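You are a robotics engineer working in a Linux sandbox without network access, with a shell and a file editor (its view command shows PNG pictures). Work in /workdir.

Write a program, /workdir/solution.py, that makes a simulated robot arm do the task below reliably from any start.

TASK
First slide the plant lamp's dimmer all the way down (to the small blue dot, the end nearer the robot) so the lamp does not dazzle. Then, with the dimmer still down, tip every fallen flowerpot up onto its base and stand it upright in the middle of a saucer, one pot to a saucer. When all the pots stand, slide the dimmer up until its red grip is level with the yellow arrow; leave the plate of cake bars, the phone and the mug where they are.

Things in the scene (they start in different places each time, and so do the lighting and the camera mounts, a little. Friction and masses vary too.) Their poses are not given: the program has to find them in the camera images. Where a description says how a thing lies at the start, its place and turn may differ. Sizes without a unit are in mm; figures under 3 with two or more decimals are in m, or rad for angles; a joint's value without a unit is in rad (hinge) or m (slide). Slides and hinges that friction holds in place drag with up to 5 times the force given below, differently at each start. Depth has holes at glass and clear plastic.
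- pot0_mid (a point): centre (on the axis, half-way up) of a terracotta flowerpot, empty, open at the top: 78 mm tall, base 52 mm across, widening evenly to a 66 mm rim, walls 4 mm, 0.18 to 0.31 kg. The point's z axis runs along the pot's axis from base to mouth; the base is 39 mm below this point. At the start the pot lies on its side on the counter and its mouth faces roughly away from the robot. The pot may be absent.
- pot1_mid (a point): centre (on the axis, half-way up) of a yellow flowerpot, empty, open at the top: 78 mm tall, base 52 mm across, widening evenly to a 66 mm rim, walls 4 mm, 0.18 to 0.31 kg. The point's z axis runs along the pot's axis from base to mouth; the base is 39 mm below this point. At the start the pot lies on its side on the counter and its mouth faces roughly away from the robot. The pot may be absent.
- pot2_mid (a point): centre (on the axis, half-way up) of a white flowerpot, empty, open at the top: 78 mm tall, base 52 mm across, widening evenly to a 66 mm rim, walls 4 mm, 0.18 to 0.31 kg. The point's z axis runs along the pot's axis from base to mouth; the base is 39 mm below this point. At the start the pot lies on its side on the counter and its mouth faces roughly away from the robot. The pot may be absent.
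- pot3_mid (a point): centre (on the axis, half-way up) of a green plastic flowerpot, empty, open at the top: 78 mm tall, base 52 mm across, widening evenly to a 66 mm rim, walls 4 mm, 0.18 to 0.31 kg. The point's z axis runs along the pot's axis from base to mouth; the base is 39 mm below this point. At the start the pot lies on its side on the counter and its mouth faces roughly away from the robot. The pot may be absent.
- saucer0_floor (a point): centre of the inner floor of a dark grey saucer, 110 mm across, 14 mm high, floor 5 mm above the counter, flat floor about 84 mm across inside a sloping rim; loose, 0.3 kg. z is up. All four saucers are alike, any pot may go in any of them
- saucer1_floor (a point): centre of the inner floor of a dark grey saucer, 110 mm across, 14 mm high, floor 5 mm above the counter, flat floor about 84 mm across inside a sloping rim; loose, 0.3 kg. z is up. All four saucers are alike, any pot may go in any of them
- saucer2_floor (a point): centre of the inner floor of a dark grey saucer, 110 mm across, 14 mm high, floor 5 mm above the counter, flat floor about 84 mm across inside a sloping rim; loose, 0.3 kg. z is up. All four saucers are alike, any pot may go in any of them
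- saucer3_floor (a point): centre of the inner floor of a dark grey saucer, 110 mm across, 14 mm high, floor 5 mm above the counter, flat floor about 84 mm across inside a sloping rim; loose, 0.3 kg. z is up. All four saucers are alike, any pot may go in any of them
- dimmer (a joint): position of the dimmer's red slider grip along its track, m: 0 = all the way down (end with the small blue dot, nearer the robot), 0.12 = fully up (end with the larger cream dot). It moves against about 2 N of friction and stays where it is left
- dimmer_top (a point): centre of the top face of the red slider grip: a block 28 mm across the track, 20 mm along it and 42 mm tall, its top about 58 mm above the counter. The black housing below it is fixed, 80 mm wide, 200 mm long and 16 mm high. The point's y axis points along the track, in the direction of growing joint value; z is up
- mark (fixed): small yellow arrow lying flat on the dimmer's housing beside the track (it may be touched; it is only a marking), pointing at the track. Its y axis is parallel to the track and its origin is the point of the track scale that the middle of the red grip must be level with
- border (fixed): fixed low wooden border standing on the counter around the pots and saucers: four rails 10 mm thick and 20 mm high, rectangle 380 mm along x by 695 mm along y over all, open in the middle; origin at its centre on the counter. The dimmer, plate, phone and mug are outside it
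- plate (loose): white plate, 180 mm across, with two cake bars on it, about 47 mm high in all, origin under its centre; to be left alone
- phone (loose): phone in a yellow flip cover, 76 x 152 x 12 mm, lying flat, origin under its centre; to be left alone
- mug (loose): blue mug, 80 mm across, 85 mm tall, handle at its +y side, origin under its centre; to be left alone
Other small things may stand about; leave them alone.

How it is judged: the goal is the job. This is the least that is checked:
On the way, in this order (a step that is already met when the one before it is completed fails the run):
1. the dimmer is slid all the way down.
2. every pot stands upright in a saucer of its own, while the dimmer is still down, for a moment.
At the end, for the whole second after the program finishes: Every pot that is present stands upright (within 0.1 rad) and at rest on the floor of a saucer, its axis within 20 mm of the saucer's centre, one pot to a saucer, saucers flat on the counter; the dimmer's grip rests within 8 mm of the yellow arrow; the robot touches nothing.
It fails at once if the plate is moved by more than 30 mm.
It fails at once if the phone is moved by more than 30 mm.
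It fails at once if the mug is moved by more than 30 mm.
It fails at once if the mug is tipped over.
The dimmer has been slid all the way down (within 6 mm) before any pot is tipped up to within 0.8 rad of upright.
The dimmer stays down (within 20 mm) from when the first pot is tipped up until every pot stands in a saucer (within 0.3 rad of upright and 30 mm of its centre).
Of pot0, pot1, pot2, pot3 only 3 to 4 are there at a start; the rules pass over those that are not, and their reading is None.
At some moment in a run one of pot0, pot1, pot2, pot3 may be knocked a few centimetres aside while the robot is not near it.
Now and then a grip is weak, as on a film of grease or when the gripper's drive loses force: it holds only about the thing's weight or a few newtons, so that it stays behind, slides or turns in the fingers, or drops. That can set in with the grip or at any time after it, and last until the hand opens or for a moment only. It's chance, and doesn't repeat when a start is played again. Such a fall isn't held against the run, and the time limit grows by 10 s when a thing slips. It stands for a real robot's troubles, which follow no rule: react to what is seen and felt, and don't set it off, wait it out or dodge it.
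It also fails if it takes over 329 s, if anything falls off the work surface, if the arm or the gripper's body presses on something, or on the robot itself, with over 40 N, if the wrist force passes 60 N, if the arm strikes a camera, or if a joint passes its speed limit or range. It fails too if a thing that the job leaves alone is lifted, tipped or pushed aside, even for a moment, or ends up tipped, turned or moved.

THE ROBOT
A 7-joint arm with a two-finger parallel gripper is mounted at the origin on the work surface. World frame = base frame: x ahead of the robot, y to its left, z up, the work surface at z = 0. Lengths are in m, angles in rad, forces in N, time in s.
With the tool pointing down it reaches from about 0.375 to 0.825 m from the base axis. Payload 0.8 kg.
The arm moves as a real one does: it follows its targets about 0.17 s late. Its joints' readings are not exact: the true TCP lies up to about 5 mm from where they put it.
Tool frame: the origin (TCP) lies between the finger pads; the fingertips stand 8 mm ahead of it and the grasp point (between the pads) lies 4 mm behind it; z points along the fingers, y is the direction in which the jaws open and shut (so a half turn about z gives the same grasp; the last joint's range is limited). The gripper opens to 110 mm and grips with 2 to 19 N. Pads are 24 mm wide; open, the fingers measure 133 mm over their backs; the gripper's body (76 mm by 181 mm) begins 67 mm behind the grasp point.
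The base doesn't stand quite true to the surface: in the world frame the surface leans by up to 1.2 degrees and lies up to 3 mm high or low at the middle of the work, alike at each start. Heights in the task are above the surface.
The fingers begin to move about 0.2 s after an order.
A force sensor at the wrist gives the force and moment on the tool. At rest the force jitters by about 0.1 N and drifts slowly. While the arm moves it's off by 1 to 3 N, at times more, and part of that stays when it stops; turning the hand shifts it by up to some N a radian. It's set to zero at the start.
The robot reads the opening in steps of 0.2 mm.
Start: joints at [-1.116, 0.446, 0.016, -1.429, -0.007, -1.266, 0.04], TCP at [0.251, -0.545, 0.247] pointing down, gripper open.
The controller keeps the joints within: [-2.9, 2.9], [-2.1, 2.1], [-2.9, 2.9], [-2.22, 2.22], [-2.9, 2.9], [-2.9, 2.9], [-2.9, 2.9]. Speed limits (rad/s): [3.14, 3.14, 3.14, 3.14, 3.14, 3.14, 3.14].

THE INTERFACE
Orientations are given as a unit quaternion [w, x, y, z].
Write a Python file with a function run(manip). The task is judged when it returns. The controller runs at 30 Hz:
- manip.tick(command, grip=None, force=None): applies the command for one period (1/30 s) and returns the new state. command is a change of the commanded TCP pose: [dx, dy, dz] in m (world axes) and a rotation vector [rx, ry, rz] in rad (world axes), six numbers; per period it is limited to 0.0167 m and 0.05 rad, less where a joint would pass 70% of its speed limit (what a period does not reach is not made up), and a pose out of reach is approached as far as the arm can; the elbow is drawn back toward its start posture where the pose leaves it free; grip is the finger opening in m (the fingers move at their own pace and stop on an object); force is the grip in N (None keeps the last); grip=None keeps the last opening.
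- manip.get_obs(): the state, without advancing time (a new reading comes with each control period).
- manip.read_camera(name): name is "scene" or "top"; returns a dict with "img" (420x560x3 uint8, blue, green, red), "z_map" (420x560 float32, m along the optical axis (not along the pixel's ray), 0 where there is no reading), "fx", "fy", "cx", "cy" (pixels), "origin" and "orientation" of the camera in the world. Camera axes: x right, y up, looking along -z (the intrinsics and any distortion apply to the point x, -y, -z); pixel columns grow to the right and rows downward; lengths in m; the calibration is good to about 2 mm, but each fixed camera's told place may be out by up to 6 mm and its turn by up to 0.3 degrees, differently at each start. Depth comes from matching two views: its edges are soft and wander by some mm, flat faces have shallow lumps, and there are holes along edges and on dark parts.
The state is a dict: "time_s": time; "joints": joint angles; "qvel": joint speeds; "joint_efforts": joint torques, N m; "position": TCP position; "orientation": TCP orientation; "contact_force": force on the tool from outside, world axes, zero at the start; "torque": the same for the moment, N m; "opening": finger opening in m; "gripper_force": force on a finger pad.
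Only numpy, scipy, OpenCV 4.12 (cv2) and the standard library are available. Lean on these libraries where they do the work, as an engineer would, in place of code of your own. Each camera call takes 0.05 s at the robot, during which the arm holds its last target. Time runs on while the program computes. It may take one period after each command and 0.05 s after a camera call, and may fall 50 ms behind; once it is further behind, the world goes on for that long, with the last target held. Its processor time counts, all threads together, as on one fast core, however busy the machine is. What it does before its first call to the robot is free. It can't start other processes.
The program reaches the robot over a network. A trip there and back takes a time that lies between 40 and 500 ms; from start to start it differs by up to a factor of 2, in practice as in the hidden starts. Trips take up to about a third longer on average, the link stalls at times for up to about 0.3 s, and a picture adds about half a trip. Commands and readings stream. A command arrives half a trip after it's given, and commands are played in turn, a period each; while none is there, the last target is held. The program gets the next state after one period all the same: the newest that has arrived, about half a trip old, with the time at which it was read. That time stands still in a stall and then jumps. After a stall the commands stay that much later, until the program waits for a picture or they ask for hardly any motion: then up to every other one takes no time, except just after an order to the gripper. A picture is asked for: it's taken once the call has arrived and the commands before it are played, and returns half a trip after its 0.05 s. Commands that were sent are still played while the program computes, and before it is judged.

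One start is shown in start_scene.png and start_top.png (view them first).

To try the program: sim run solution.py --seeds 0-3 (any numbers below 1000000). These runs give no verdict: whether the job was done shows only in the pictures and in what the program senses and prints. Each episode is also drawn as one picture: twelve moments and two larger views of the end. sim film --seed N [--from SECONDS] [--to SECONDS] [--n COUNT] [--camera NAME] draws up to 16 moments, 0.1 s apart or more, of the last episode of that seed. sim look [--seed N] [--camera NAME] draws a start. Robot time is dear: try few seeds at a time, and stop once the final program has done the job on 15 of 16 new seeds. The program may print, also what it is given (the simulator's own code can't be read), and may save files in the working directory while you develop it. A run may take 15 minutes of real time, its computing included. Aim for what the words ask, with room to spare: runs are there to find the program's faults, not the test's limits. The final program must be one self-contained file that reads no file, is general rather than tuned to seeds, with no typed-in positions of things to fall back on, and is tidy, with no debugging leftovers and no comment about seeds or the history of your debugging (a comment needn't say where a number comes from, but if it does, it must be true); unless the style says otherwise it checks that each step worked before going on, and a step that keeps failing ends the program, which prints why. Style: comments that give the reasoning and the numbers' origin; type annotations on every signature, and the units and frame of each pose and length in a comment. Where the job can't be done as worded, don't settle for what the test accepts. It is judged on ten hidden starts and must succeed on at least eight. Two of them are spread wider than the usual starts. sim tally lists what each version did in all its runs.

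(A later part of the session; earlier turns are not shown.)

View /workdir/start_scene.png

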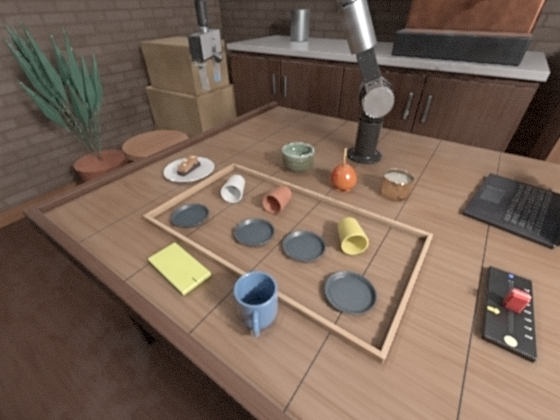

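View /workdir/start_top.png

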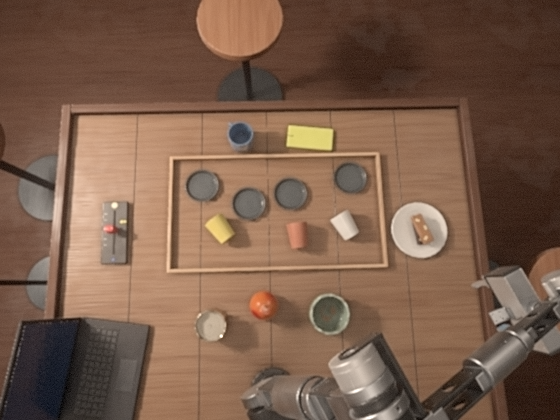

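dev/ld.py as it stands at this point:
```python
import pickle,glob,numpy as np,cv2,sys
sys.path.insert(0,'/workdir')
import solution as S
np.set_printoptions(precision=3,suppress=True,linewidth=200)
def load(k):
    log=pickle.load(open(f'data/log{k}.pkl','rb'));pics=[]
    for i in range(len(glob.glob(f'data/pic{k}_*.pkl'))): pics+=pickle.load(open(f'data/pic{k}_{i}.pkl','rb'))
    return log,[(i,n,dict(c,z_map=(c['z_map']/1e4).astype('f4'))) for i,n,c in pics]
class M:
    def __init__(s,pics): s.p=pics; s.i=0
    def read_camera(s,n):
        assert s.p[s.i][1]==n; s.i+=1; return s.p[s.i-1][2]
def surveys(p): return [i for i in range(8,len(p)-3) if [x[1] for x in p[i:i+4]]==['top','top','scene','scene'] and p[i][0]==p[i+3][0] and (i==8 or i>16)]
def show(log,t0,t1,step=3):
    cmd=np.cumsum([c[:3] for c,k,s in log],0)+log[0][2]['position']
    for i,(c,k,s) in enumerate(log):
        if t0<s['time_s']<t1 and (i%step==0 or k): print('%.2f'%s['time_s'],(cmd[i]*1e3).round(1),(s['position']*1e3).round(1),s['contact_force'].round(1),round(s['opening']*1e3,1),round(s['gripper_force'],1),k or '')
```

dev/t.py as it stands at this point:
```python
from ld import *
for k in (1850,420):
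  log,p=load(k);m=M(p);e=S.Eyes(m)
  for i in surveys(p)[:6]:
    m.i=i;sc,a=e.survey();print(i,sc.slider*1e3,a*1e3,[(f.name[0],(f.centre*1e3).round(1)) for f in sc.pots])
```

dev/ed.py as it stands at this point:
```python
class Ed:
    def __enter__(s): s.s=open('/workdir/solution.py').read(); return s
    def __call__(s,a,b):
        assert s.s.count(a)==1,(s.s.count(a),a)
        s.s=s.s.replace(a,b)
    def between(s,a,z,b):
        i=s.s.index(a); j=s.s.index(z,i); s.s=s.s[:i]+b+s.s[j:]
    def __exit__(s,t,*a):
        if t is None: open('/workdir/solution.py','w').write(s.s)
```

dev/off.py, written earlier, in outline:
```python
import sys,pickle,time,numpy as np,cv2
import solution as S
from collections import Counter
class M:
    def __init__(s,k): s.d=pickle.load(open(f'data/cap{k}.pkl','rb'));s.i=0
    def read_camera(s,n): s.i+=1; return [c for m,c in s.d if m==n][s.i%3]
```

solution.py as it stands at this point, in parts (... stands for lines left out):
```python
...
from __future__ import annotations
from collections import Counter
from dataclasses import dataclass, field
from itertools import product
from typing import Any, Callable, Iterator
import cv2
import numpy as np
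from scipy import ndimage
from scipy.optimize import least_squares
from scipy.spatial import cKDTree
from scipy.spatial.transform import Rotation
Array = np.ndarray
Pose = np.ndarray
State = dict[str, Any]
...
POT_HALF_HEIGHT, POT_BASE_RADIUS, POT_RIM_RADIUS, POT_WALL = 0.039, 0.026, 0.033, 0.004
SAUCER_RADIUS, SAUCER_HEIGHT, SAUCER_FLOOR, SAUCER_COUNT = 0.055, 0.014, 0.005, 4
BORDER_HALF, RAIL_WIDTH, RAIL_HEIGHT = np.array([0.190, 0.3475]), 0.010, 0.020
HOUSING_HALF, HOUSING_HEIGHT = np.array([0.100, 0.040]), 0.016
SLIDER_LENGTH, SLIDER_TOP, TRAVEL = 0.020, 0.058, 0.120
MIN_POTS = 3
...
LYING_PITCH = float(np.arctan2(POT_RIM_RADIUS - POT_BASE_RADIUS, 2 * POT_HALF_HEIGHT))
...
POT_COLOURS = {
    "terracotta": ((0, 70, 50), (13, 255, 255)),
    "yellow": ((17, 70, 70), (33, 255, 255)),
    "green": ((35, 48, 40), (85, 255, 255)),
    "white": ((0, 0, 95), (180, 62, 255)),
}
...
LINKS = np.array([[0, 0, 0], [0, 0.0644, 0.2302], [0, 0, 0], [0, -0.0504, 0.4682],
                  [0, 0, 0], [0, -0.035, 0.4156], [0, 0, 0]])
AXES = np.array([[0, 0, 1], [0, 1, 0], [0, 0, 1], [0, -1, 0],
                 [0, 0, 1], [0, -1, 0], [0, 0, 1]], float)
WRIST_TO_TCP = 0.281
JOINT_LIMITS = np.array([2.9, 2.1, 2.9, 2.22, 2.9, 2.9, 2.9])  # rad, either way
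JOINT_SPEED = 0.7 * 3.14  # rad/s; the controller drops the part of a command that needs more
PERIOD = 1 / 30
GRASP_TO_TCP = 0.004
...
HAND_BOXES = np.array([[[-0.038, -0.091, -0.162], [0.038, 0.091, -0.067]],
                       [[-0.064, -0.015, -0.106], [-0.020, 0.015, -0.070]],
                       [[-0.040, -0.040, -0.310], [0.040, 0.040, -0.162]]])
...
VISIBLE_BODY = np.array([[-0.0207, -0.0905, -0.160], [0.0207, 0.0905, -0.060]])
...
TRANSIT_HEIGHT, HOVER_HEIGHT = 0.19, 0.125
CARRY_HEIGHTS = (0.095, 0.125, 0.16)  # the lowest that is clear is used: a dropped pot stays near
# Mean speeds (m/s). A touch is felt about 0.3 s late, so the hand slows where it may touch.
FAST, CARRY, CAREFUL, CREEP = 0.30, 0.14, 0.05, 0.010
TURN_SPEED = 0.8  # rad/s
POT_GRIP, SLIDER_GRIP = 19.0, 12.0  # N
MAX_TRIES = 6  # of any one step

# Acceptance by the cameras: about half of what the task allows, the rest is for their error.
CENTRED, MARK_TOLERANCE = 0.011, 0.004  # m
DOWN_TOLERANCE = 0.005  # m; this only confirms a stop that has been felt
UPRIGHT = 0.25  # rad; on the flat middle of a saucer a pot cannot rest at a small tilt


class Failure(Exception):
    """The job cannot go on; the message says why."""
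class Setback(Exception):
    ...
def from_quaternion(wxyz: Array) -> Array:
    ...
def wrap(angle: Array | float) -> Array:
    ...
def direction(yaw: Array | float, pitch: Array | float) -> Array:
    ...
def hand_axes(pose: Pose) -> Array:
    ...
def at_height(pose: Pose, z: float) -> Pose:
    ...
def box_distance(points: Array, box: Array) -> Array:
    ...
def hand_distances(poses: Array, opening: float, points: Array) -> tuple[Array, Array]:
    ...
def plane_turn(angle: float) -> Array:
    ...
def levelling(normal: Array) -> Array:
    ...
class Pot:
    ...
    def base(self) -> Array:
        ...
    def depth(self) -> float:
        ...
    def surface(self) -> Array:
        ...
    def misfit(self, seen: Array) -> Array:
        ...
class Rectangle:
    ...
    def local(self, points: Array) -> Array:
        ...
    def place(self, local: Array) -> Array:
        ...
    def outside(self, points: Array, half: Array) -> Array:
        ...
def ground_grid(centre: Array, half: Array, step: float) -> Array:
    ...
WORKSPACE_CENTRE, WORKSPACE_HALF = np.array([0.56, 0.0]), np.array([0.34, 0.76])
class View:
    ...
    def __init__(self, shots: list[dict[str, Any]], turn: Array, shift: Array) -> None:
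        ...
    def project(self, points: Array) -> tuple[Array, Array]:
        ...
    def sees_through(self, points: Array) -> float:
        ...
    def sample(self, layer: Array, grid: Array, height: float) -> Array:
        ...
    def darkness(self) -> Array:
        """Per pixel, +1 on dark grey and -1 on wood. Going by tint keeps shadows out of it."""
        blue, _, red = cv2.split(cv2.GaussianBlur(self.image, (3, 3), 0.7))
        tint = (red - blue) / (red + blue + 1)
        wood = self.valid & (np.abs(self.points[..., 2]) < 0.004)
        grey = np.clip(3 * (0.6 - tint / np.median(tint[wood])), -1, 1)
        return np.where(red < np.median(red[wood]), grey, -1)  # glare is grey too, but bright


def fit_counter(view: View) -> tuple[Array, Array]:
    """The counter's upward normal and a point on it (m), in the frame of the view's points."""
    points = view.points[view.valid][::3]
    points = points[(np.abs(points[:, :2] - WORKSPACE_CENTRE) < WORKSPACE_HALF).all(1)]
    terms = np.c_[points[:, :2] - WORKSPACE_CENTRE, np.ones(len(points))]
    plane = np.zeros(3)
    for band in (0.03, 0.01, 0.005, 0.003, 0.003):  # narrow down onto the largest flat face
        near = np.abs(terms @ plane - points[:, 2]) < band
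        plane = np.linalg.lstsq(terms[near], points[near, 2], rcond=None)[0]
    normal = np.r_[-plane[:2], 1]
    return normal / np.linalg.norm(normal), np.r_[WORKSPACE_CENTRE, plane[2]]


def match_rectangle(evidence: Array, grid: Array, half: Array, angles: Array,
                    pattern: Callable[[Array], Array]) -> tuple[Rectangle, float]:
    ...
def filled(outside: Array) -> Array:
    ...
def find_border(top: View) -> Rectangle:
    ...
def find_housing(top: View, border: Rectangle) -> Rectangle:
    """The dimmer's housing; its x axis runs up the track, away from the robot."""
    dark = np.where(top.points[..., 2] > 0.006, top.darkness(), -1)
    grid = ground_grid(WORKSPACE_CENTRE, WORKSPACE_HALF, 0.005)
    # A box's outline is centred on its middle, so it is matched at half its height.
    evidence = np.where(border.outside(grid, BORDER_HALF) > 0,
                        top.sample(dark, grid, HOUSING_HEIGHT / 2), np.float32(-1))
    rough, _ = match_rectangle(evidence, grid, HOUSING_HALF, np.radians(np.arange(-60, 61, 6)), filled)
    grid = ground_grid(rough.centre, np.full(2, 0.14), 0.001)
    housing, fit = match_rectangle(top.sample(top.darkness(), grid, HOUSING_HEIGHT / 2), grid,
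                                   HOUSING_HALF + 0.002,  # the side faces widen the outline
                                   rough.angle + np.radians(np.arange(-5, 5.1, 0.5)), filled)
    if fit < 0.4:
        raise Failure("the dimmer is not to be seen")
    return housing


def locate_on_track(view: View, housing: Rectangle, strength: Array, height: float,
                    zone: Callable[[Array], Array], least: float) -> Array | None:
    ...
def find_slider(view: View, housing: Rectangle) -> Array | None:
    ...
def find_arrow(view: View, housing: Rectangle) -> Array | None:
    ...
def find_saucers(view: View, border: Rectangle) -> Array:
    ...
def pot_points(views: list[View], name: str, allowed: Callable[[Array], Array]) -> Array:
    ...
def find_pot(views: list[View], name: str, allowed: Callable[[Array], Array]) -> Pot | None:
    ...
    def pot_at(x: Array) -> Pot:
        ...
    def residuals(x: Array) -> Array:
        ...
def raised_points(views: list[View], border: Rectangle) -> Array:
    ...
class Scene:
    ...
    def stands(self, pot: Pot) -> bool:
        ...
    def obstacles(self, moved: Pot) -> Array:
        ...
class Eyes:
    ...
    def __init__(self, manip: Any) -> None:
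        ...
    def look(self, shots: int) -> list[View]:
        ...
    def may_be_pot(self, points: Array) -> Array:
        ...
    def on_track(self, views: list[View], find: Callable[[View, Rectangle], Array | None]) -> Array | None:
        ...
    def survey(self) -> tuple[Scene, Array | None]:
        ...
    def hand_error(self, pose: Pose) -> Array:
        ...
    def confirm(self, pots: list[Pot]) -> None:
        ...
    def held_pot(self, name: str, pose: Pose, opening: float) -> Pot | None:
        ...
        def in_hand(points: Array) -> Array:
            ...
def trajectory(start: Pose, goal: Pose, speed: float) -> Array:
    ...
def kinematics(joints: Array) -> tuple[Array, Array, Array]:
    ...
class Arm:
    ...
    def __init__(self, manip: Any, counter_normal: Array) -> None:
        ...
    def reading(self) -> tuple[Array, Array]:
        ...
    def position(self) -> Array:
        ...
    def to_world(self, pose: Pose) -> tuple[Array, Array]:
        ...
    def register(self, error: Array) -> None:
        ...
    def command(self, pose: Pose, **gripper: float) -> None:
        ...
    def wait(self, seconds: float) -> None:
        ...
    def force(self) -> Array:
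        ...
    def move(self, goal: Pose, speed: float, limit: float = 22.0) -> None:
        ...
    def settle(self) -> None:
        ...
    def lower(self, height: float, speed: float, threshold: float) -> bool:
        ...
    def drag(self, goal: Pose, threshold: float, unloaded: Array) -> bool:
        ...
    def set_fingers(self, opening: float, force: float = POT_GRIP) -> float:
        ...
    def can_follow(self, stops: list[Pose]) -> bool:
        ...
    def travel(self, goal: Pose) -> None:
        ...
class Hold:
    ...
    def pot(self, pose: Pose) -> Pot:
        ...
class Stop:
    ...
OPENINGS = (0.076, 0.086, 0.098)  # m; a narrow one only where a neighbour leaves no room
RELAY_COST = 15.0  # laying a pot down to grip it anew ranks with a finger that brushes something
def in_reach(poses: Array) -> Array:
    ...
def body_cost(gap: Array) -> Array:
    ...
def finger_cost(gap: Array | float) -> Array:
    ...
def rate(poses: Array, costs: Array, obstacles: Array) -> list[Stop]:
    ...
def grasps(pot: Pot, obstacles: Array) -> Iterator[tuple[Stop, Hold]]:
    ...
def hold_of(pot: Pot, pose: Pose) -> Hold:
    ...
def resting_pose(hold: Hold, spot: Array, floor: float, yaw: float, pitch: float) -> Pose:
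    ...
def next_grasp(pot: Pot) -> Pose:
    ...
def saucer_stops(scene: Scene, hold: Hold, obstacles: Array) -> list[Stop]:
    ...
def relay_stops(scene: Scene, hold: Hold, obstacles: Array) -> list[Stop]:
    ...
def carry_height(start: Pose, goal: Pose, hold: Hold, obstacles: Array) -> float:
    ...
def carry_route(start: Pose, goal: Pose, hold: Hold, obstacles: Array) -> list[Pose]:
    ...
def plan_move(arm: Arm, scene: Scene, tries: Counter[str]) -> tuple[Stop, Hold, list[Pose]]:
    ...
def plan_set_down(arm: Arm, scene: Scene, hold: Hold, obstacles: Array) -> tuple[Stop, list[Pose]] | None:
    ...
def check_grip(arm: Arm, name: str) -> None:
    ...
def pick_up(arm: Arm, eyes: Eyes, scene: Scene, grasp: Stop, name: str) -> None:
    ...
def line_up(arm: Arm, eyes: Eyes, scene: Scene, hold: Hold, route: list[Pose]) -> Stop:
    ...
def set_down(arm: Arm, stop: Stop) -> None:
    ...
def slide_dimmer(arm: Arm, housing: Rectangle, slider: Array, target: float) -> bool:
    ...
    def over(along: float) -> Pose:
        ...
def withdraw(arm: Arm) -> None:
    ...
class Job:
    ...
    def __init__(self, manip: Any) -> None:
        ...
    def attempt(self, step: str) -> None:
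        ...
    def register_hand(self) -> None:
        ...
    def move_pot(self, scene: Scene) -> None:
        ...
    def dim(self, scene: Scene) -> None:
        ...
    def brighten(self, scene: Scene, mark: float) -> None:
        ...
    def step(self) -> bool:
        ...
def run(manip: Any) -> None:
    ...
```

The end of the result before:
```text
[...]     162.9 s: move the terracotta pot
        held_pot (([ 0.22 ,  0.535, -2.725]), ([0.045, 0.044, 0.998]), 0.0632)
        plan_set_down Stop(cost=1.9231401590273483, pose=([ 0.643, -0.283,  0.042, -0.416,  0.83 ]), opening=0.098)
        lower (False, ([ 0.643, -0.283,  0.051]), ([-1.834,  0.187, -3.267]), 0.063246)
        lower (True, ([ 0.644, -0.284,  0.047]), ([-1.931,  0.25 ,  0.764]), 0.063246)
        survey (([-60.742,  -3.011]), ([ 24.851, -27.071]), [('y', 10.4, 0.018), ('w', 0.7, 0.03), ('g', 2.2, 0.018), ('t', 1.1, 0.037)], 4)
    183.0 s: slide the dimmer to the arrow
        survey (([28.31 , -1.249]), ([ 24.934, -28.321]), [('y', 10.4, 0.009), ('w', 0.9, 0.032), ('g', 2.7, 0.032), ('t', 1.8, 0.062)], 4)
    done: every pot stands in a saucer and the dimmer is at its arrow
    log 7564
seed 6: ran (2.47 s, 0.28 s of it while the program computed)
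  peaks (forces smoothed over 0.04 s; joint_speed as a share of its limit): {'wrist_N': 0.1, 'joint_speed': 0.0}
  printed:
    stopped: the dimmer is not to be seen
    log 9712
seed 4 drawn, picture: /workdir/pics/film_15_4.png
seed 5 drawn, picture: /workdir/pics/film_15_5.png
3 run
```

```bash
cd /workdir; cat > dev/t.py <<'E'
from ld import *
log,p=load(9712);m=M(p)
S_fh=S.find_housing
def fh(top,b):
    d=top.darkness();cv2.imwrite('dev/a.png',cv2.resize(np.vstack([np.hstack([top.image.astype('u1'),cv2.cvtColor(((d+1)*127).astype('u1'),cv2.COLOR_GRAY2BGR)]),np.hstack([p[-1][2]['img'],cv2.applyColorMap(np.clip((top.points[...,2]+.02)/.11*255,0,255).astype('u1'),cv2.COLORMAP_TURBO)])]),None,fx=1.5,fy=1.5))
    return S_fh(top,b)
S.find_housing=fh
mr=S.match_rectangle
def m2(*a): r=mr(*a);print(r);return r
S.match_rectangle=m2
S.Eyes(m)
E
python3 dev/t.py 2>&1 | grep -i -E "rect|fail"
```

View /workdir/dev/a.png

View /workdir/pics/film_15_5.png

```text
(Rectangle(centre=array([ 0.545, -0.025]), angle=0.0), 0.9141241312026978)
(Rectangle(centre=array([0.86 , 0.065]), angle=0.0), 0.35625118017196655)
(Rectangle(centre=array([0.778, 0.068]), angle=-0.07853981633974483), 0.29863542318344116)
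    raise Failure("the dimmer is not to be seen")
solution.Failure: the dimmer is not to be seen
```

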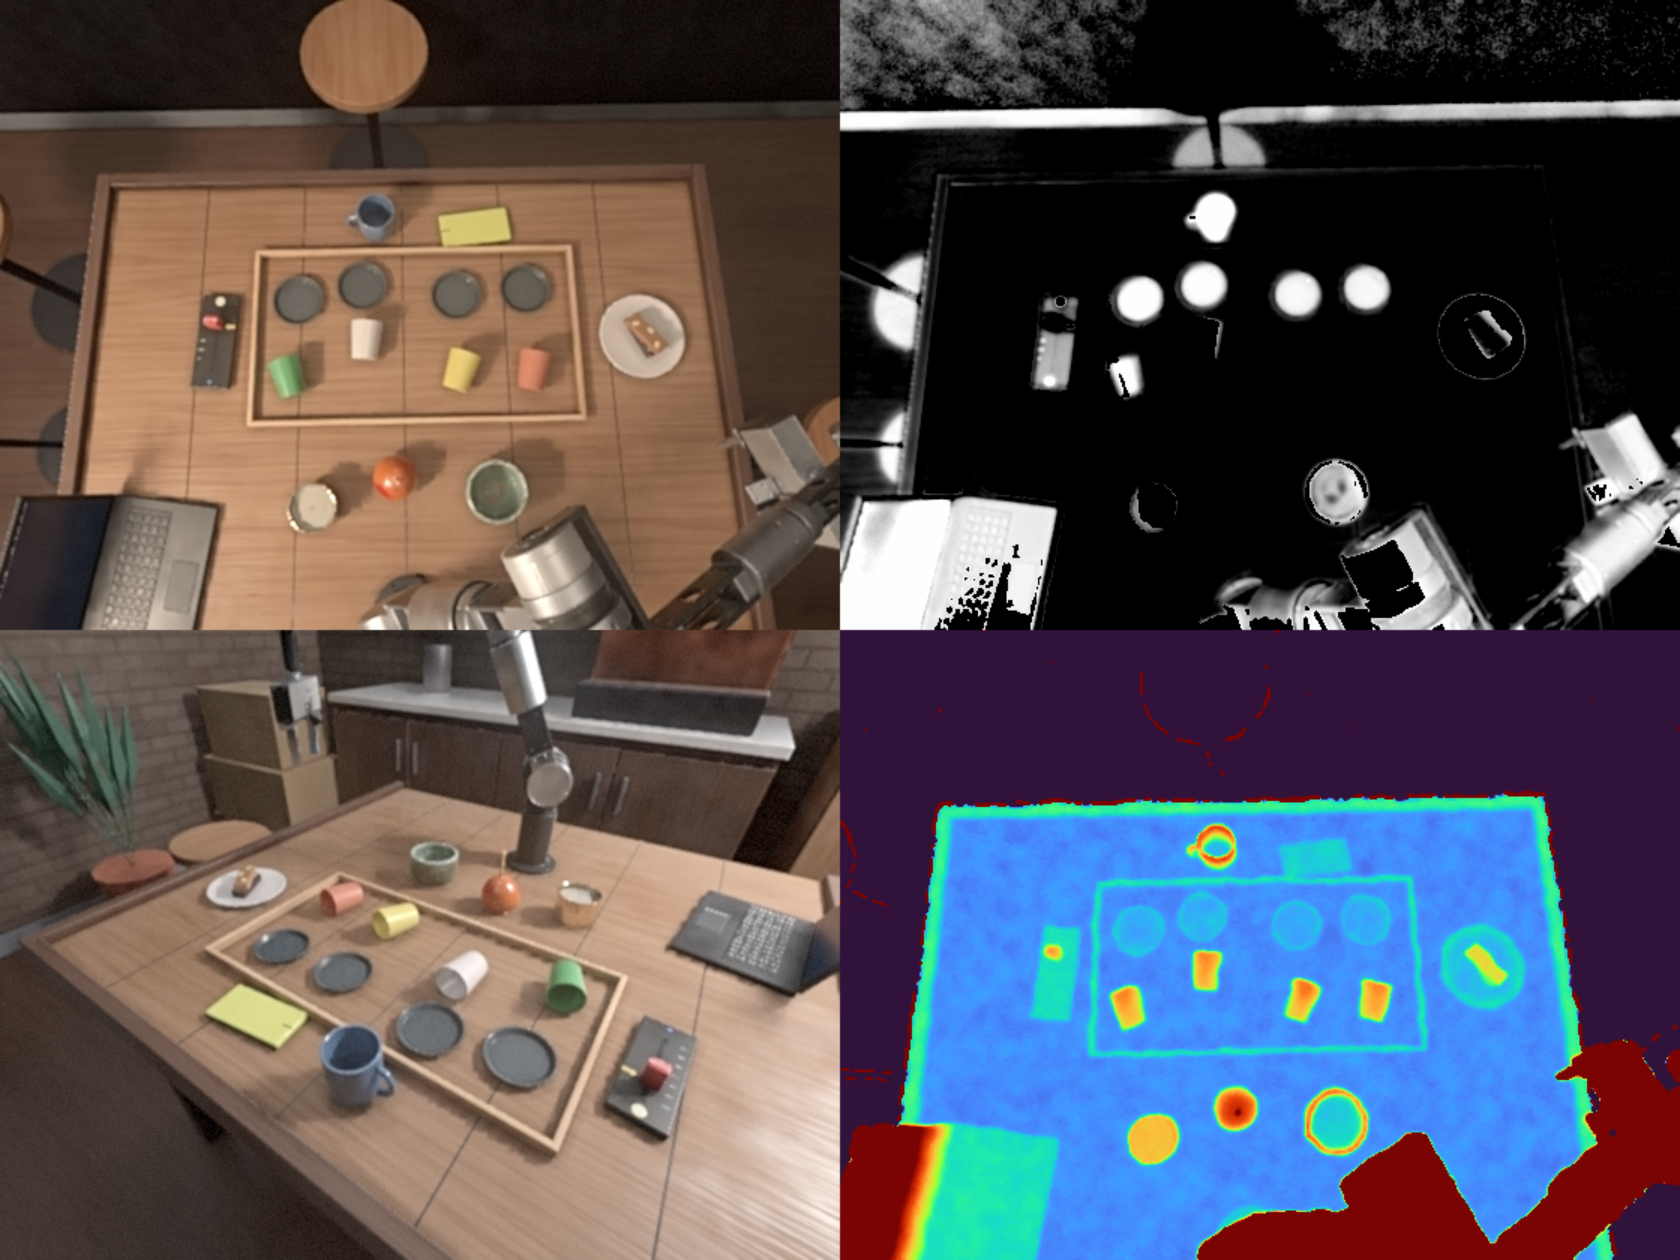

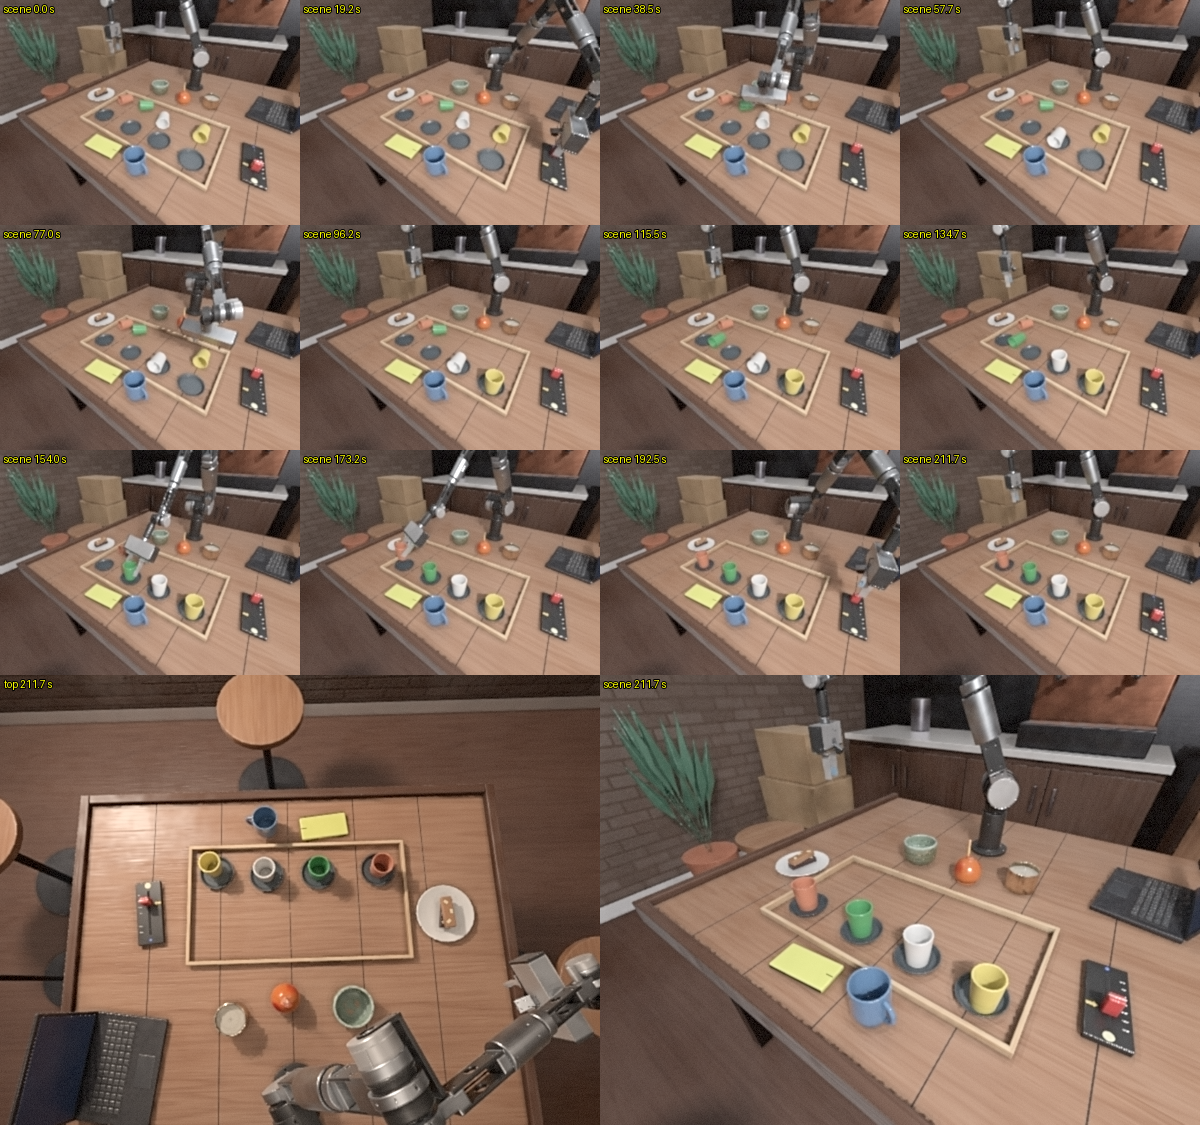

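```bash
cd /workdir/dev; python3 - <<'E'
from ed import Ed
with Ed() as r:
    r.between('        """Per pixel, +1 on dark grey','def fit_counter','''        """Per pixel, +1 on dark grey and -1 on wood."""
        blue, _, red = cv2.split(cv2.GaussianBlur(self.image, (3, 3), 0.7))
        tint = (red - blue) / (red + blue + 1)
        wood = self.valid & (np.abs(self.points[..., 2]) < 0.004)
        # Shadows darken the wood and glare greys it, but neither does both. This measure is 1.5
        # on plain wood, about 1.2 in shadow or glare, and below 0.9 on housing and saucers.
        woodiness = tint / np.median(tint[wood]) + 0.5 * red / np.median(red[wood])
        return np.clip(5 * (1.05 - woodiness), -1, 1)


''')
    r('''    dark = np.where(top.points[..., 2] > 0.006, top.darkness(), -1)
''','''    dark = np.where(np.abs(top.points[..., 2] - HOUSING_HEIGHT) < 0.010, top.darkness(), -1)
''')
    r("0.011, 0.004  # m","0.009, 0.004  # m")
E
cd ..; cat > dev/t.py <<'E'
from ld import *
import off,re
mr=S.match_rectangle
def m2(*a): r=mr(*a);print('%.2f'%r[1],end=' ');return r
S.match_rectangle=m2
ims=[]
for f in sorted(glob.glob('data/log*')):
    k=re.findall(r'\d+',f)[0];log,p=load(k) if k!='9712' else load(k);m=M(p);e=S.Eyes(m);m.i=2;v=e.look(3)
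    print(k,e.housing,len(S.find_saucers(v[0],e.border)),len(S.find_saucers(v[1],e.border)))
    g=e.housing.place(S.ground_grid(np.zeros(2),np.array([.13,.07]),.0006))[::-1,::-1]
    im=np.nan_to_num(v[0].sample(v[0].image,g,.016)).astype('u1');c=np.array(im.shape[1::-1])//2
    cv2.rectangle(im,tuple(c-[67,167]),tuple(c+[67,167]),(0,255,0),1);cv2.line(im,tuple(c-[0,167]),tuple(c+[0,167]),(0,255,0),1)
    d=cv2.cvtColor(((v[0].sample(v[0].darkness(),g,.016)+1)*127).astype('u1'),cv2.COLOR_GRAY2BGR);ims.append(np.vstack([im,d]))
    if k in('7564',):
        show(log,15,22.5,5);print();show(log,log[-1][2]['time_s']-16,log[-1][2]['time_s']-7,5)
cv2.imwrite('dev/a.png',np.hstack(ims))
for k in range(6): e=S.Eyes(off.M(k));print(e.housing)
E
python3 dev/t.py
```

View /workdir/dev/a.png

```text
0.94 0.70 0.65 1850 Rectangle(centre=array([0.54 , 0.413]), angle=-0.05235987755982989) 4 4
0.88 0.67 0.65 420 Rectangle(centre=array([0.526, 0.418]), angle=-0.13962634015954636) 4 4
0.91 0.67 0.63 491 Rectangle(centre=array([0.54 , 0.418]), angle=-0.20943951023931956) 4 4
0.89 0.68 0.66 7564 Rectangle(centre=array([0.528, 0.443]), angle=0.09599310885968813) 4 4
15.09 [560.7 451.3  85.6] [560.7 451.3  85.7] [ 0.3 -2.2 -0.1] 50.0 0.0 
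15.26 [560.7 451.3  85.6] [560.7 451.3  85.7] [ 0.2 -2.3 -0.1] 50.0 0.0 
15.43 [560.7 451.3  85.4] [560.7 451.2  85.7] [ 0.6 -2.3 -0.2] 50.0 0.0 
15.59 [560.8 451.3  80.5] [560.6 451.3  85.7] [ 0.5 -2.5 -0.1] 50.0 0.0 
15.76 [560.8 451.2  70.7] [560.8 451.4  84.9] [ 0.1 -2.1 -0.3] 50.0 0.0 
15.93 [560.9 451.1  58.6] [562.  452.2  80.6] [-0.  -2.2  0.3] 50.0 0.0 
16.09 [561.  451.1  47.2] [563.2 453.   72. ] [ 0.6 -2.1  0.6] 50.0 0.0 
16.26 [561.1 451.   39. ] [561.8 451.8  58.8] [ 0.7 -2.3 -0.1] 50.0 0.0 
16.43 [561.1 451.   36.6] [561.3 451.2  47.2] [ 0.7 -2.4 -0.1] 50.0 0.0 
16.59 [561.1 451.   36.6] [561.1 450.9  39.5] [ 0.5 -2.  -0.6] 50.0 0.0 
16.73 [561.1 451.   36.6] [561.1 450.9  37.3] [ 0.5 -2.2  0. ] 50.0 0.0 {'grip': 0.0, 'force': 12.0}
16.76 [561.1 451.   36.6] [561.1 450.9  37.2] [ 0.2 -2.2  0.2] 50.0 0.0 
16.93 [561.1 451.   36.6] [561.  450.8  36.8] [ 0.5 -2.2  0.3] 50.0 0.0 
17.09 [561.1 451.   36.6] [560.8 450.7  36.5] [ 0.3 -2.1  0.3] 47.6 0.0 
17.26 [561.1 451.   36.6] [560.6 450.5  36.3] [ 1.  -2.   0.7] 26.6 1.1 
17.43 [561.1 451.   36.6] [559.6 450.5  36.2] [-2.9 -3.9  1.6] 20.1 12.0 
17.59 [560.4 451.   36.6] [559.6 450.5  36.2] [-3.6 -4.   3.1] 20.1 12.0 
17.76 [556.4 450.9  36.6] [559.6 450.5  36.2] [-3.8 -4.   4. ] 20.1 12.0 
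17.93 [549.3 450.7  36.5] [559.9 450.6  36.2] [-3.7 -5.4  3.2] 20.1 12.0 
18.09 [539.9 450.4  36.4] [559.9 450.6  36.1] [ 1.1 -4.5  4.9] 20.1 12.0 
18.26 [528.9 449.8  36.3] [554.2 449.9  36.1] [ 5.1 -2.1  1.8] 20.1 12.0 
18.43 [516.9 449.   36.2] [542.1 448.7  36.1] [ 5.5 -3.8  1.4] 20.1 12.0 
18.59 [504.6 447.9  36.1] [530.9 447.6  36. ] [ 5.9 -4.1  0.8] 20.1 12.0 
18.76 [492.7 446.7  36. ] [519.2 446.3  35.9] [ 5.7 -5.   1.1] 20.1 12.0 
18.93 [481.7 445.3  35.9] [507.1 445.1  35.9] [ 5.4 -4.3  1.1] 20.1 12.0 
19.09 [472.3 444.   35.9] [495.2 443.9  35.8] [ 5.4 -4.6  0.8] 20.1 12.0 
19.26 [465.  443.   35.8] [484.2 442.7  35.7] [ 5.7 -5.   1.3] 20.1 12.0 
19.43 [460.6 442.3  35.8] [474.8 441.8  35.6] [ 5.3 -4.5  1.6] 20.1 12.0 
19.59 [459.4 442.1  35.8] [467.5 441.   35.6] [ 5.3 -3.9  1.4] 20.1 12.0 
19.76 [459.4 442.1  35.8] [463.5 440.5  35.6] [ 7.3 -3.4 -0.5] 20.1 12.0 
19.93 [459.4 442.1  35.8] [463.5 440.5  35.6] [ 8.9 -2.4 -1.7] 20.1 12.0 
20.09 [459.2 442.   35.8] [463.5 440.5  35.6] [ 9.  -2.4 -2.1] 20.1 12.0 
20.26 [455.6 441.7  35.7] [463.5 440.5  35.6] [ 9.1 -2.1 -3.1] 20.1 12.1 
20.43 [455.4 441.7  35.7] [463.4 440.5  35.6] [11.3 -1.5 -3.7] 20.1 12.1 
20.59 [455.4 441.7  35.7] [463.3 440.5  35.6] [15.4  0.5 -7.4] 20.1 12.1 
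20.76 [455.4 441.7  35.7] [463.3 440.4  35.6] [15.8  0.8 -7.6] 20.1 12.1 
20.93 [460.1 442.1  35.8] [463.3 440.5  35.6] [15.9  1.  -8.4] 20.1 12.1 
21.06 [463.1 442.4  35.8] [463.3 440.4  35.7] [16.4  1.1 -8.8] 20.1 12.1 {'grip': 0.05, 'force': 12.0}
21.09 [463.1 442.4  35.8] [463.3 440.4  35.7] [ 16.7   1.4 -12.3] 20.1 12.1 
21.26 [463.1 442.4  35.8] [463.4 440.5  35.7] [11.9  0.1 -7.8] 20.1 12.0 
21.43 [463.1 442.4  35.8] [460.6 439.6  35.5] [ 0.7 -2.1  0.2] 34.4 0.0 
21.59 [463.1 442.4  35.8] [460.8 440.7  35.8] [ 0.5 -2.3 -0.1] 49.1 0.0 
21.76 [463.1 442.4  35.8] [461.6 442.3  35.9] [ 0.4 -2.1 -0. ] 50.0 0.0 
21.93 [463.  442.5  46. ] [462.  442.8  35.9] [ 0.5 -2.1  0.1] 50.0 0.0 
22.09 [462.8 442.7  76.3] [461.1 441.7  38.9] [ 0.9 -2.  -1.3] 50.0 0.0 
22.26 [462.5 442.9 106.6] [462.2 442.1  64.2] [ 0.5 -1.9  0.8] 50.0 0.0 
22.43 [462.4 443.  117.7] [463.  443.   95.5] [ 0.6 -1.9  0.7] 50.0 0.0 

193.07 [468.6 442.1  48.5] [470.3 444.   66. ] [ 0.7 -1.5  0.4] 50.0 0.0 
193.23 [468.6 442.   39.5] [469.1 442.7  53. ] [ 0.1 -1.9 -0.1] 50.0 0.0 
193.40 [468.7 442.   35.8] [468.7 442.1  42.7] [ 0.6 -2.4  0.3] 50.0 0.0 
193.57 [468.7 442.   35.8] [468.6 441.9  37.2] [-0.  -1.9  0.2] 50.0 0.0 
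193.73 [468.7 442.   35.8] [468.6 441.9  36.2] [ 0.1 -2.1  0.1] 50.0 0.0 {'grip': 0.0, 'force': 12.0}
193.90 [468.7 442.   35.8] [468.5 441.8  36. ] [ 0.1 -2.1  0.3] 50.0 0.0 
194.07 [468.7 442.   35.8] [468.2 441.5  35.6] [ 0.2 -2.1  0.4] 40.2 0.0 
194.23 [468.7 442.   35.8] [466.9 441.5  35.4] [-3.9 -4.5  3.5] 20.1 12.0 
194.35 [468.7 442.   35.8] [466.9 441.5  35.5] [-3.1 -3.9  3.4] 20.1 12.0 
194.35 [468.7 442.   35.8] [466.9 441.5  35.5] [-3.1 -3.9  3.4] 20.1 12.0 
194.73 [469.5 442.1  35.8] [467.2 441.5  35.5] [-4.3 -3.4  5.5] 20.1 12.0 
194.90 [474.  442.8  35.9] [467.1 441.5  35.4] [-3.8 -3.1  5.8] 20.1 12.0 
195.07 [481.7 443.8  35.9] [467.2 441.5  35.4] [-4.3 -3.6  6.4] 20.1 12.0 
195.23 [491.9 445.1  36. ] [469.  441.7  35.4] [-4.1 -4.9  7. ] 20.1 12.0 
195.40 [503.5 446.3  36.1] [473.5 442.2  35.4] [-4.1 -6.6  7.5] 20.1 12.0 
195.57 [515.7 447.4  36.2] [481.9 443.   35.5] [-4.3 -6.2  6.8] 20.1 12.0 
195.73 [527.7 448.3  36.3] [492.6 444.1  35.6] [-4.  -5.1  6.3] 20.1 12.0 
195.90 [538.4 448.9  36.4] [504.6 445.4  35.6] [-4.5 -3.5  6. ] 20.1 12.0 
196.07 [547.  449.3  36.5] [516.6 446.6  35.7] [-4.5 -3.5  6.3] 20.1 12.0 
196.23 [552.5 449.4  36.5] [528.1 447.8  35.8] [-4.5 -3.6  5.6] 20.1 12.0 
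196.40 [553.9 449.5  36.5] [538.1 448.8  35.8] [-4.8 -2.9  5.2] 20.1 12.0 
196.57 [553.9 449.5  36.5] [545.8 449.6  35.9] [-4.3 -2.5  4.8] 20.1 12.0 
196.73 [553.9 449.5  36.5] [550.7 450.1  35.9] [-4.2 -2.3  3.9] 20.1 12.0 
196.90 [554.  449.5  36.5] [552.4 450.2  36. ] [-4.5 -1.5  2.7] 20.1 12.0 
197.07 [555.4 449.6  36.5] [552.8 450.3  36. ] [-4.3 -0.4  1.6] 20.1 12.0 
197.23 [555.5 449.6  36.5] [553.9 450.4  36. ] [-4.4 -0.1  1.1] 20.1 12.0 
197.40 [555.5 449.6  36.5] [554.4 450.4  36. ] [-4.6 -0.2  1. ] 20.1 12.0 
197.57 [555.5 449.6  36.5] [554.4 450.4  36. ] [-4.5 -0.2  0.8] 20.1 12.0 
197.65 [554.9 449.6  36.5] [554.4 450.4  36. ] [-4.6 -0.   0.5] 20.1 12.0 
197.87 [554.6 449.5  36.5] [554.4 450.4  36. ] [-4.4 -0.2 -0.1] 20.1 12.0 {'grip': 0.05, 'force': 12.0}
197.90 [554.6 449.5  36.5] [554.5 450.4  36. ] [-4.4 -0.3 -0.2] 20.1 12.0 
198.07 [554.6 449.5  36.5] [554.4 450.4  36. ] [-4.5 -0.3 -0.2] 20.1 12.0 
198.23 [554.6 449.5  36.5] [555.4 449.9  36.2] [ 0.2 -1.9  0.5] 22.4 0.0 
198.40 [554.6 449.5  36.5] [558.  446.5  36.4] [-0.1 -1.9  0. ] 43.5 0.0 
198.57 [554.6 449.5  36.5] [558.  446.5  36.4] [-0.1 -1.6 -0. ] 49.8 0.0 
198.73 [554.6 449.5  37.3] [557.8 446.6  36.4] [-0.1 -2.1  0.1] 50.0 0.0 
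198.90 [554.4 449.7  57.5] [556.9 447.2  36.9] [ 0.6 -2.  -0.3] 50.0 0.0 
199.07 [554.1 449.9  90.3] [553.8 446.2  48.9] [-0.4 -2.  -0.8] 50.0 0.0 
199.23 [553.9 450.1 114.7] [554.  448.7  79.1] [ 0.7 -1.6  0.1] 50.0 0.0 
199.40 [553.8 450.2 125.2] [554.3 450.  106.9] [ 0.  -3.   0.4] 50.0 0.0 
199.57 [553.6 450.5 156.9] [553.1 450.  120.5] [ 0.5 -2.2 -0.6] 50.0 0.0 
199.73 [553.3 450.6 181.6] [552.5 450.8 145.6] [-0.5 -1.5 -0.4] 50.0 0.0 
199.90 [555.7 447.2 182.8] [552.7 452.4 173.4] [-0.  -1.9  0.7] 50.0 0.0 
200.07 [564.6 433.4 183.7] [553.3 450.5 181.4] [-0.  -1.9  0.2] 50.0 0.0 
200.23 [579.  409.6 185.3] [559.3 441.8 182.8] [-0.6 -2.1 -0.2] 50.0 0.0 
200.40 [597.1 376.4 187.4] [574.8 420.1 186.5] [ 0.3 -1.   0.2] 50.0 0.0 
200.57 [616.9 334.  190.1] [592.3 388.4 188.4] [-0.4 -1.7 -0.1] 50.0 0.0 
200.73 [636.2 283.3 193.2] [611.  348.4 189.8] [-0.2 -2.  -0.2] 50.0 0.0 
200.90 [653.  224.9 196.6] [630.6 300.6 192.8] [-0.  -1.1  0.8] 50.0 0.0 
201.07 [665.4 160.2 200.3] [648.4 244.9 196.1] [-0.3 -2.5 -0.3] 50.0 0.0 
201.23 [671.5  90.7 204.3] [662.4 182.4 199.8] [-0.6 -1.5 -0.5] 50.0 0.0 
201.40 [670.3  18.1 208.3] [670.8 114.4 203.6] [-0.3 -1.6  0.9] 50.0 0.0 
201.57 [660.8 -55.6 212.4] [672.2  42.8 207.6] [-0.9 -1.2  1. ] 50.0 0.0 
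201.73 [ 643.  -128.2  216.5] [665.6 -30.7 211.7] [-1.9 -1.3 -1.4] 50.0 0.0 
201.90 [ 617.3 -197.8  220.4] [ 650.6 -103.8  215.8] [-1.5 -1.5 -0.9] 50.0 0.0 
0.91 0.57 0.51 9712 Rectangle(centre=array([0.537, 0.403]), angle=-0.05235987755982989) 4 4
0.87 0.68 0.64 Rectangle(centre=array([0.508, 0.434]), angle=-0.21816615649929122)
0.88 0.67 0.65 Rectangle(centre=array([0.526, 0.418]), angle=-0.13962634015954636)
0.89 0.67 0.63 Rectangle(centre=array([0.554, 0.422]), angle=-0.07853981633974483)
0.93 0.70 0.65 Rectangle(centre=array([0.54 , 0.413]), angle=-0.05235987755982989)
0.90 0.67 0.63 Rectangle(centre=array([0.54 , 0.418]), angle=-0.20943951023931956)
0.88 0.68 0.66 Rectangle(centre=array([0.528, 0.443]), angle=0.09599310885968813)
```

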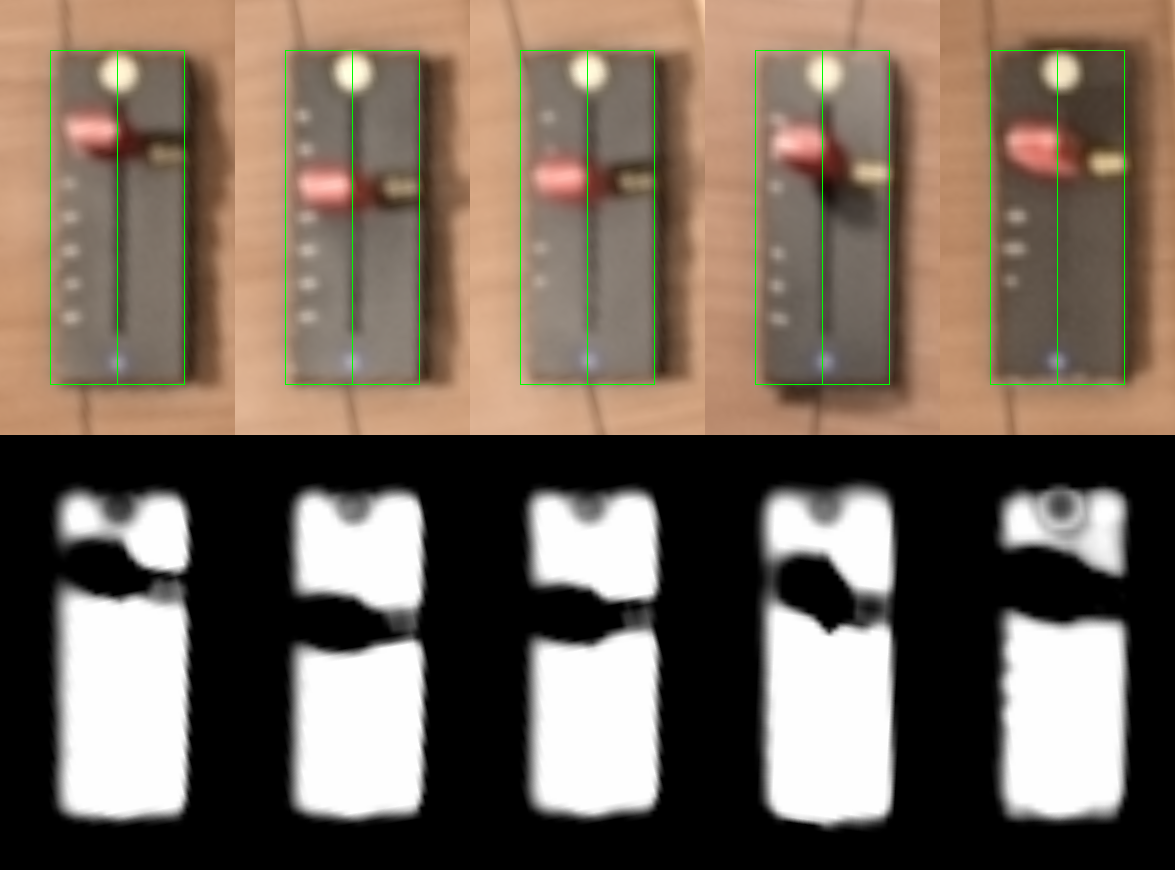

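```bash
cd /workdir/dev; python3 - <<'E'
from ed import Ed
with Ed() as r:
    r('''    if fit < 0.4:
        raise Failure("the dimmer is''','''    if fit < 0.25:
        raise Failure("the dimmer is''')
    r('''    # The slide drags with up to 10 N, so only a force well above that is its stop.
    stopped = arm.drag(over(target), 14.0, unloaded)
''','''    # Counting from where the grip has drawn the hand cancels the camera's error along the track.
    goal = over(housing.local(arm.position())[0] + target - slider[0])
    # The slide drags with up to 10 N, so only a force well above that is its stop.
    stopped = arm.drag(goal, 14.0, unloaded)
''')
    r('''    Returns whether a stop was felt on the way. The jaws close along the track, which centres
    the grip in the hand in the one direction that counts.
''','''    Returns whether a stop was felt on the way. The jaws close along the track, so that the
    grip's place in the hand is known in the one direction that counts.
''')
E
cd ..; cat > dev/stress.py <<'E'
from off import *
import copy
k=int(sys.argv[1]);rng=np.random.default_rng(k)
m=M(k);e=S.Eyes(m);sc0,_=e.survey();arm=S.Arm(m,e.counter_normal)
for trial in range(25):
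    sc=copy.deepcopy(sc0);n=rng.integers(0,len(sc.pots));ss=rng.permutation(4)
    for i in range(n): sc.pots[i+1].centre=np.r_[sc.saucers[ss[i]],.044];sc.pots[i+1].axis=np.array([0,0,1.])
    p=sc.pots[0];kind=rng.choice(['lie','lie','lie','up','inv'])
    while 1:
        p.axis={'lie':S.direction(rng.uniform(-np.pi,np.pi),S.LYING_PITCH),'up':np.array([.01,0,1.]),'inv':np.array([0.01,0,-1.])}[kind]
        p.centre=np.r_[sc.border.centre+rng.uniform(-1,1,2)*[.15,.31],p.depth]
        if np.linalg.norm(sc.saucers-p.centre[:2],axis=1).min()<.012:p.centre[2]+=.005
        if S.cKDTree(sc.obstacles(p)).query(p.surface())[0].min()>.005:break
    o=f'{kind} n={n} {p.centre} yaw {np.arctan2(p.axis[1],p.axis[0]):.1f}: ';t=time.process_time();steps=0
    try:
      while not all(map(sc.stands,sc.pots)) and steps<8:
        g,h,r=S.plan_move(arm,sc,Counter());steps+=1
        q=h.pot(r[-1]);up=q.axis[2]>.95
        if up:q.axis=np.array([0,0,1.]);q.centre[:2]=h.pot(r[-1]).base[:2]
        sc.pots=[x if x.name!=h.name else q for x in sc.pots]
        o+=('*' if h.name==p.name else '')+('S' if up else 'R')+'(%.0f) '%g.cost
    except S.Setback as x:o+='FAIL'
    print(o,'%.1fs'%((time.process_time()-t)/max(steps,1)))
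E
for k in 0 1 4; do OMP_NUM_THREADS=1 python3 dev/stress.py $k > dev/s$k.txt 2>&1 & done; wait; cat dev/s?.txt
```

```text
lie n=3 [0.654 0.011 0.029] yaw -2.0: *S(9)  0.1s
lie n=0 [ 0.58  -0.087  0.029] yaw 0.9: S(0) S(0) *S(0) S(0)  0.9s
up n=1 [ 0.662 -0.184  0.039] yaw 0.0: *S(0) S(0) S(1)  0.7s
inv n=2 [0.467 0.218 0.039] yaw 0.0: S(0) *R(0) *S(0)  0.4s
lie n=0 [ 0.634 -0.182  0.029] yaw -0.3: S(0) S(0) S(0) *S(7)  0.9s
lie n=0 [0.465 0.172 0.029] yaw -0.1: S(0) S(3) S(6) *S(0)  0.9s
lie n=0 [ 0.579 -0.307  0.029] yaw 1.5: S(0) S(0) S(3) *S(3)  0.8s
lie n=2 [ 0.473 -0.175  0.029] yaw 0.4: S(0) *S(0)  0.4s
lie n=0 [0.52  0.189 0.029] yaw 2.0: S(0) S(3) *S(4) S(0)  1.0s
lie n=0 [ 0.678 -0.246  0.029] yaw 1.3: S(0) S(0) *S(7) S(0)  0.9s
lie n=0 [ 0.488 -0.158  0.029] yaw 1.7: S(0) S(2) *S(1) S(0)  1.0s
inv n=1 [0.45  0.221 0.039] yaw 0.0: S(0) S(0) *R(0) *S(0)  0.6s
lie n=1 [ 0.491 -0.209  0.029] yaw 0.6: S(0) S(0) *S(11)  0.5s
lie n=3 [0.545 0.136 0.029] yaw -2.7: *S(2)  0.1s
inv n=1 [0.416 0.214 0.039] yaw 0.0: S(0) S(0) *R(0) *S(0)  0.5s
lie n=0 [0.45  0.272 0.029] yaw 3.1: S(0) S(0) S(0) *S(9)  1.0s
inv n=0 [0.492 0.169 0.039] yaw 0.0: S(0) S(3) S(10) *R(0) *S(0)  0.6s
up n=2 [ 0.429 -0.073  0.039] yaw 0.0: *S(0) S(0)  0.5s
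up n=1 [0.437 0.111 0.039] yaw 0.0: *S(0) S(0) S(0)  0.7s
lie n=1 [0.654 0.11  0.029] yaw -0.1: S(0) S(0) *S(4)  0.4s
up n=3 [ 0.423 -0.082  0.039] yaw 0.0: *S(0)  0.3s
lie n=3 [ 0.446 -0.082  0.029] yaw -0.9: *S(0)  0.2s
lie n=1 [0.433 0.125 0.029] yaw 0.6: S(3) S(10) *S(0)  0.6s
inv n=0 [ 0.417 -0.172  0.039] yaw 0.0: S(0) S(0) S(0) *R(0) *S(0)  0.8s
lie n=3 [0.467 0.185 0.029] yaw -1.0: *S(0)  0.2s
lie n=1 [0.518 0.001 0.029] yaw 2.1: *S(3) S(3) S(0)  0.7s
up n=0 [0.494 0.149 0.039] yaw 0.0: *S(0) S(0) S(3) S(0)  0.9s
inv n=0 [0.628 0.04  0.044] yaw 0.0: S(3) S(0) S(0) *R(1) *S(0)  0.6s
lie n=0 [0.459 0.175 0.029] yaw 1.7: S(0) *S(0) S(3) S(0)  1.0s
lie n=1 [0.49  0.089 0.029] yaw -0.8: *S(0) S(3) S(0)  0.6s
lie n=0 [0.472 0.133 0.029] yaw -2.7: S(3) S(0) S(14) *R(0) *S(0)  0.7s
lie n=0 [0.647 0.11  0.029] yaw 0.5: S(0) S(3) *S(6) S(0)  0.8s
lie n=1 [0.489 0.018 0.029] yaw -1.2: *S(0) S(1) S(12)  0.3s
up n=1 [0.432 0.115 0.039] yaw 0.0: *S(0) S(1) S(12)  0.5s
lie n=2 [0.514 0.243 0.029] yaw -1.2: S(0) *S(12)  0.3s
up n=3 [ 0.528 -0.21   0.039] yaw 0.0: *S(0)  0.4s
up n=1 [0.474 0.186 0.039] yaw 0.0: *S(0) S(3) S(0)  0.6s
up n=1 [0.462 0.008 0.039] yaw 0.0: *S(0) S(3) S(0)  0.6s
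up n=2 [0.481 0.145 0.039] yaw 0.0: *S(0) S(12)  0.3s
inv n=3 [ 0.441 -0.024  0.039] yaw 0.0: *R(0) *S(0)  0.3s
up n=3 [ 0.435 -0.311  0.039] yaw 0.0: *S(0)  0.2s
up n=1 [ 0.402 -0.267  0.039] yaw 0.0: *S(0) S(3) S(0)  0.7s
lie n=2 [0.424 0.119 0.029] yaw -1.3: S(0) *S(7)  0.5s
lie n=2 [ 0.601 -0.243  0.029] yaw -0.4: *S(2) S(0)  0.2s
lie n=0 [ 0.657 -0.08   0.029] yaw -1.0: *S(0) S(0) S(3) S(0)  1.0s
lie n=2 [ 0.429 -0.051  0.029] yaw -2.4: S(0) *R(1) *S(0)  0.3s
lie n=2 [0.478 0.001 0.029] yaw -2.1: *S(0) S(12)  0.3s
lie n=2 [0.515 0.247 0.029] yaw -1.6: *S(7) S(12)  0.3s
lie n=1 [0.642 0.122 0.029] yaw -1.4: S(3) S(0) *S(12)  0.5s
inv n=0 [ 0.539 -0.004  0.039] yaw 0.0: S(3) S(10) *R(1) S(0) *S(0)  0.7s
inv n=2 [0.447 0.21  0.039] yaw 0.0: S(0) *R(0) *S(0)  0.4s
lie n=3 [ 0.543 -0.02   0.029] yaw -0.0: *S(13)  0.1s
lie n=1 [0.543 0.089 0.029] yaw 2.7: S(0) S(5) *S(0)  0.8s
inv n=0 [0.408 0.237 0.039] yaw 0.0: S(0) S(1) S(0) *R(0) *S(0)  0.8s
inv n=2 [ 0.508 -0.114  0.039] yaw 0.0: S(3) *R(0) *S(0)  0.3s
lie n=0 [0.419 0.158 0.029] yaw -1.7: S(0) S(1) S(0) *S(9)  0.7s
lie n=0 [0.421 0.07  0.029] yaw 1.3: S(0) S(1) S(0) *S(6)  1.0s
lie n=2 [0.585 0.022 0.029] yaw -1.0: S(3) *S(0)  0.2s
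lie n=2 [ 0.423 -0.239  0.029] yaw 0.6: S(0) *S(0)  0.3s
up n=0 [0.509 0.128 0.039] yaw 0.0: *S(0) S(0) S(1) S(0)  1.0s
lie n=3 [0.501 0.063 0.029] yaw 2.1: *S(0)  0.2s
lie n=3 [ 0.677 -0.18   0.029] yaw -2.6: *S(7)  0.3s
lie n=3 [0.51  0.247 0.029] yaw 1.6: *S(3)  0.2s
lie n=1 [ 0.506 -0.155  0.029] yaw -1.1: S(0) S(2) *S(7)  0.5s
lie n=3 [0.42  0.058 0.029] yaw 1.0: *S(3)  0.2s
up n=3 [ 0.685 -0.226  0.039] yaw 0.0: *S(0)  0.4s
lie n=1 [ 0.664 -0.247  0.029] yaw -1.5: S(0) S(3) *S(7)  0.6s
inv n=1 [ 0.47  -0.171  0.039] yaw 0.0: S(0) S(2) *R(0) *S(0)  0.4s
inv n=0 [0.491 0.189 0.039] yaw 0.0: S(0) S(1) S(0) *R(0) *S(0)  0.7s
inv n=0 [0.665 0.263 0.039] yaw 0.0: S(0) S(1) S(0) *R(1) *S(0)  0.9s
lie n=1 [0.493 0.139 0.029] yaw 2.1: S(0) S(0) *S(0)  0.7s
up n=2 [ 0.493 -0.209  0.039] yaw 0.0: *S(0) S(3)  0.3s
up n=2 [ 0.536 -0.059  0.039] yaw 0.0: *S(0) S(3)  0.4s
lie n=2 [0.525 0.152 0.029] yaw 3.0: S(3) *S(0)  1.1s
lie n=1 [ 0.671 -0.327  0.029] yaw -2.1: S(0) S(0) *S(7)  0.6s
```

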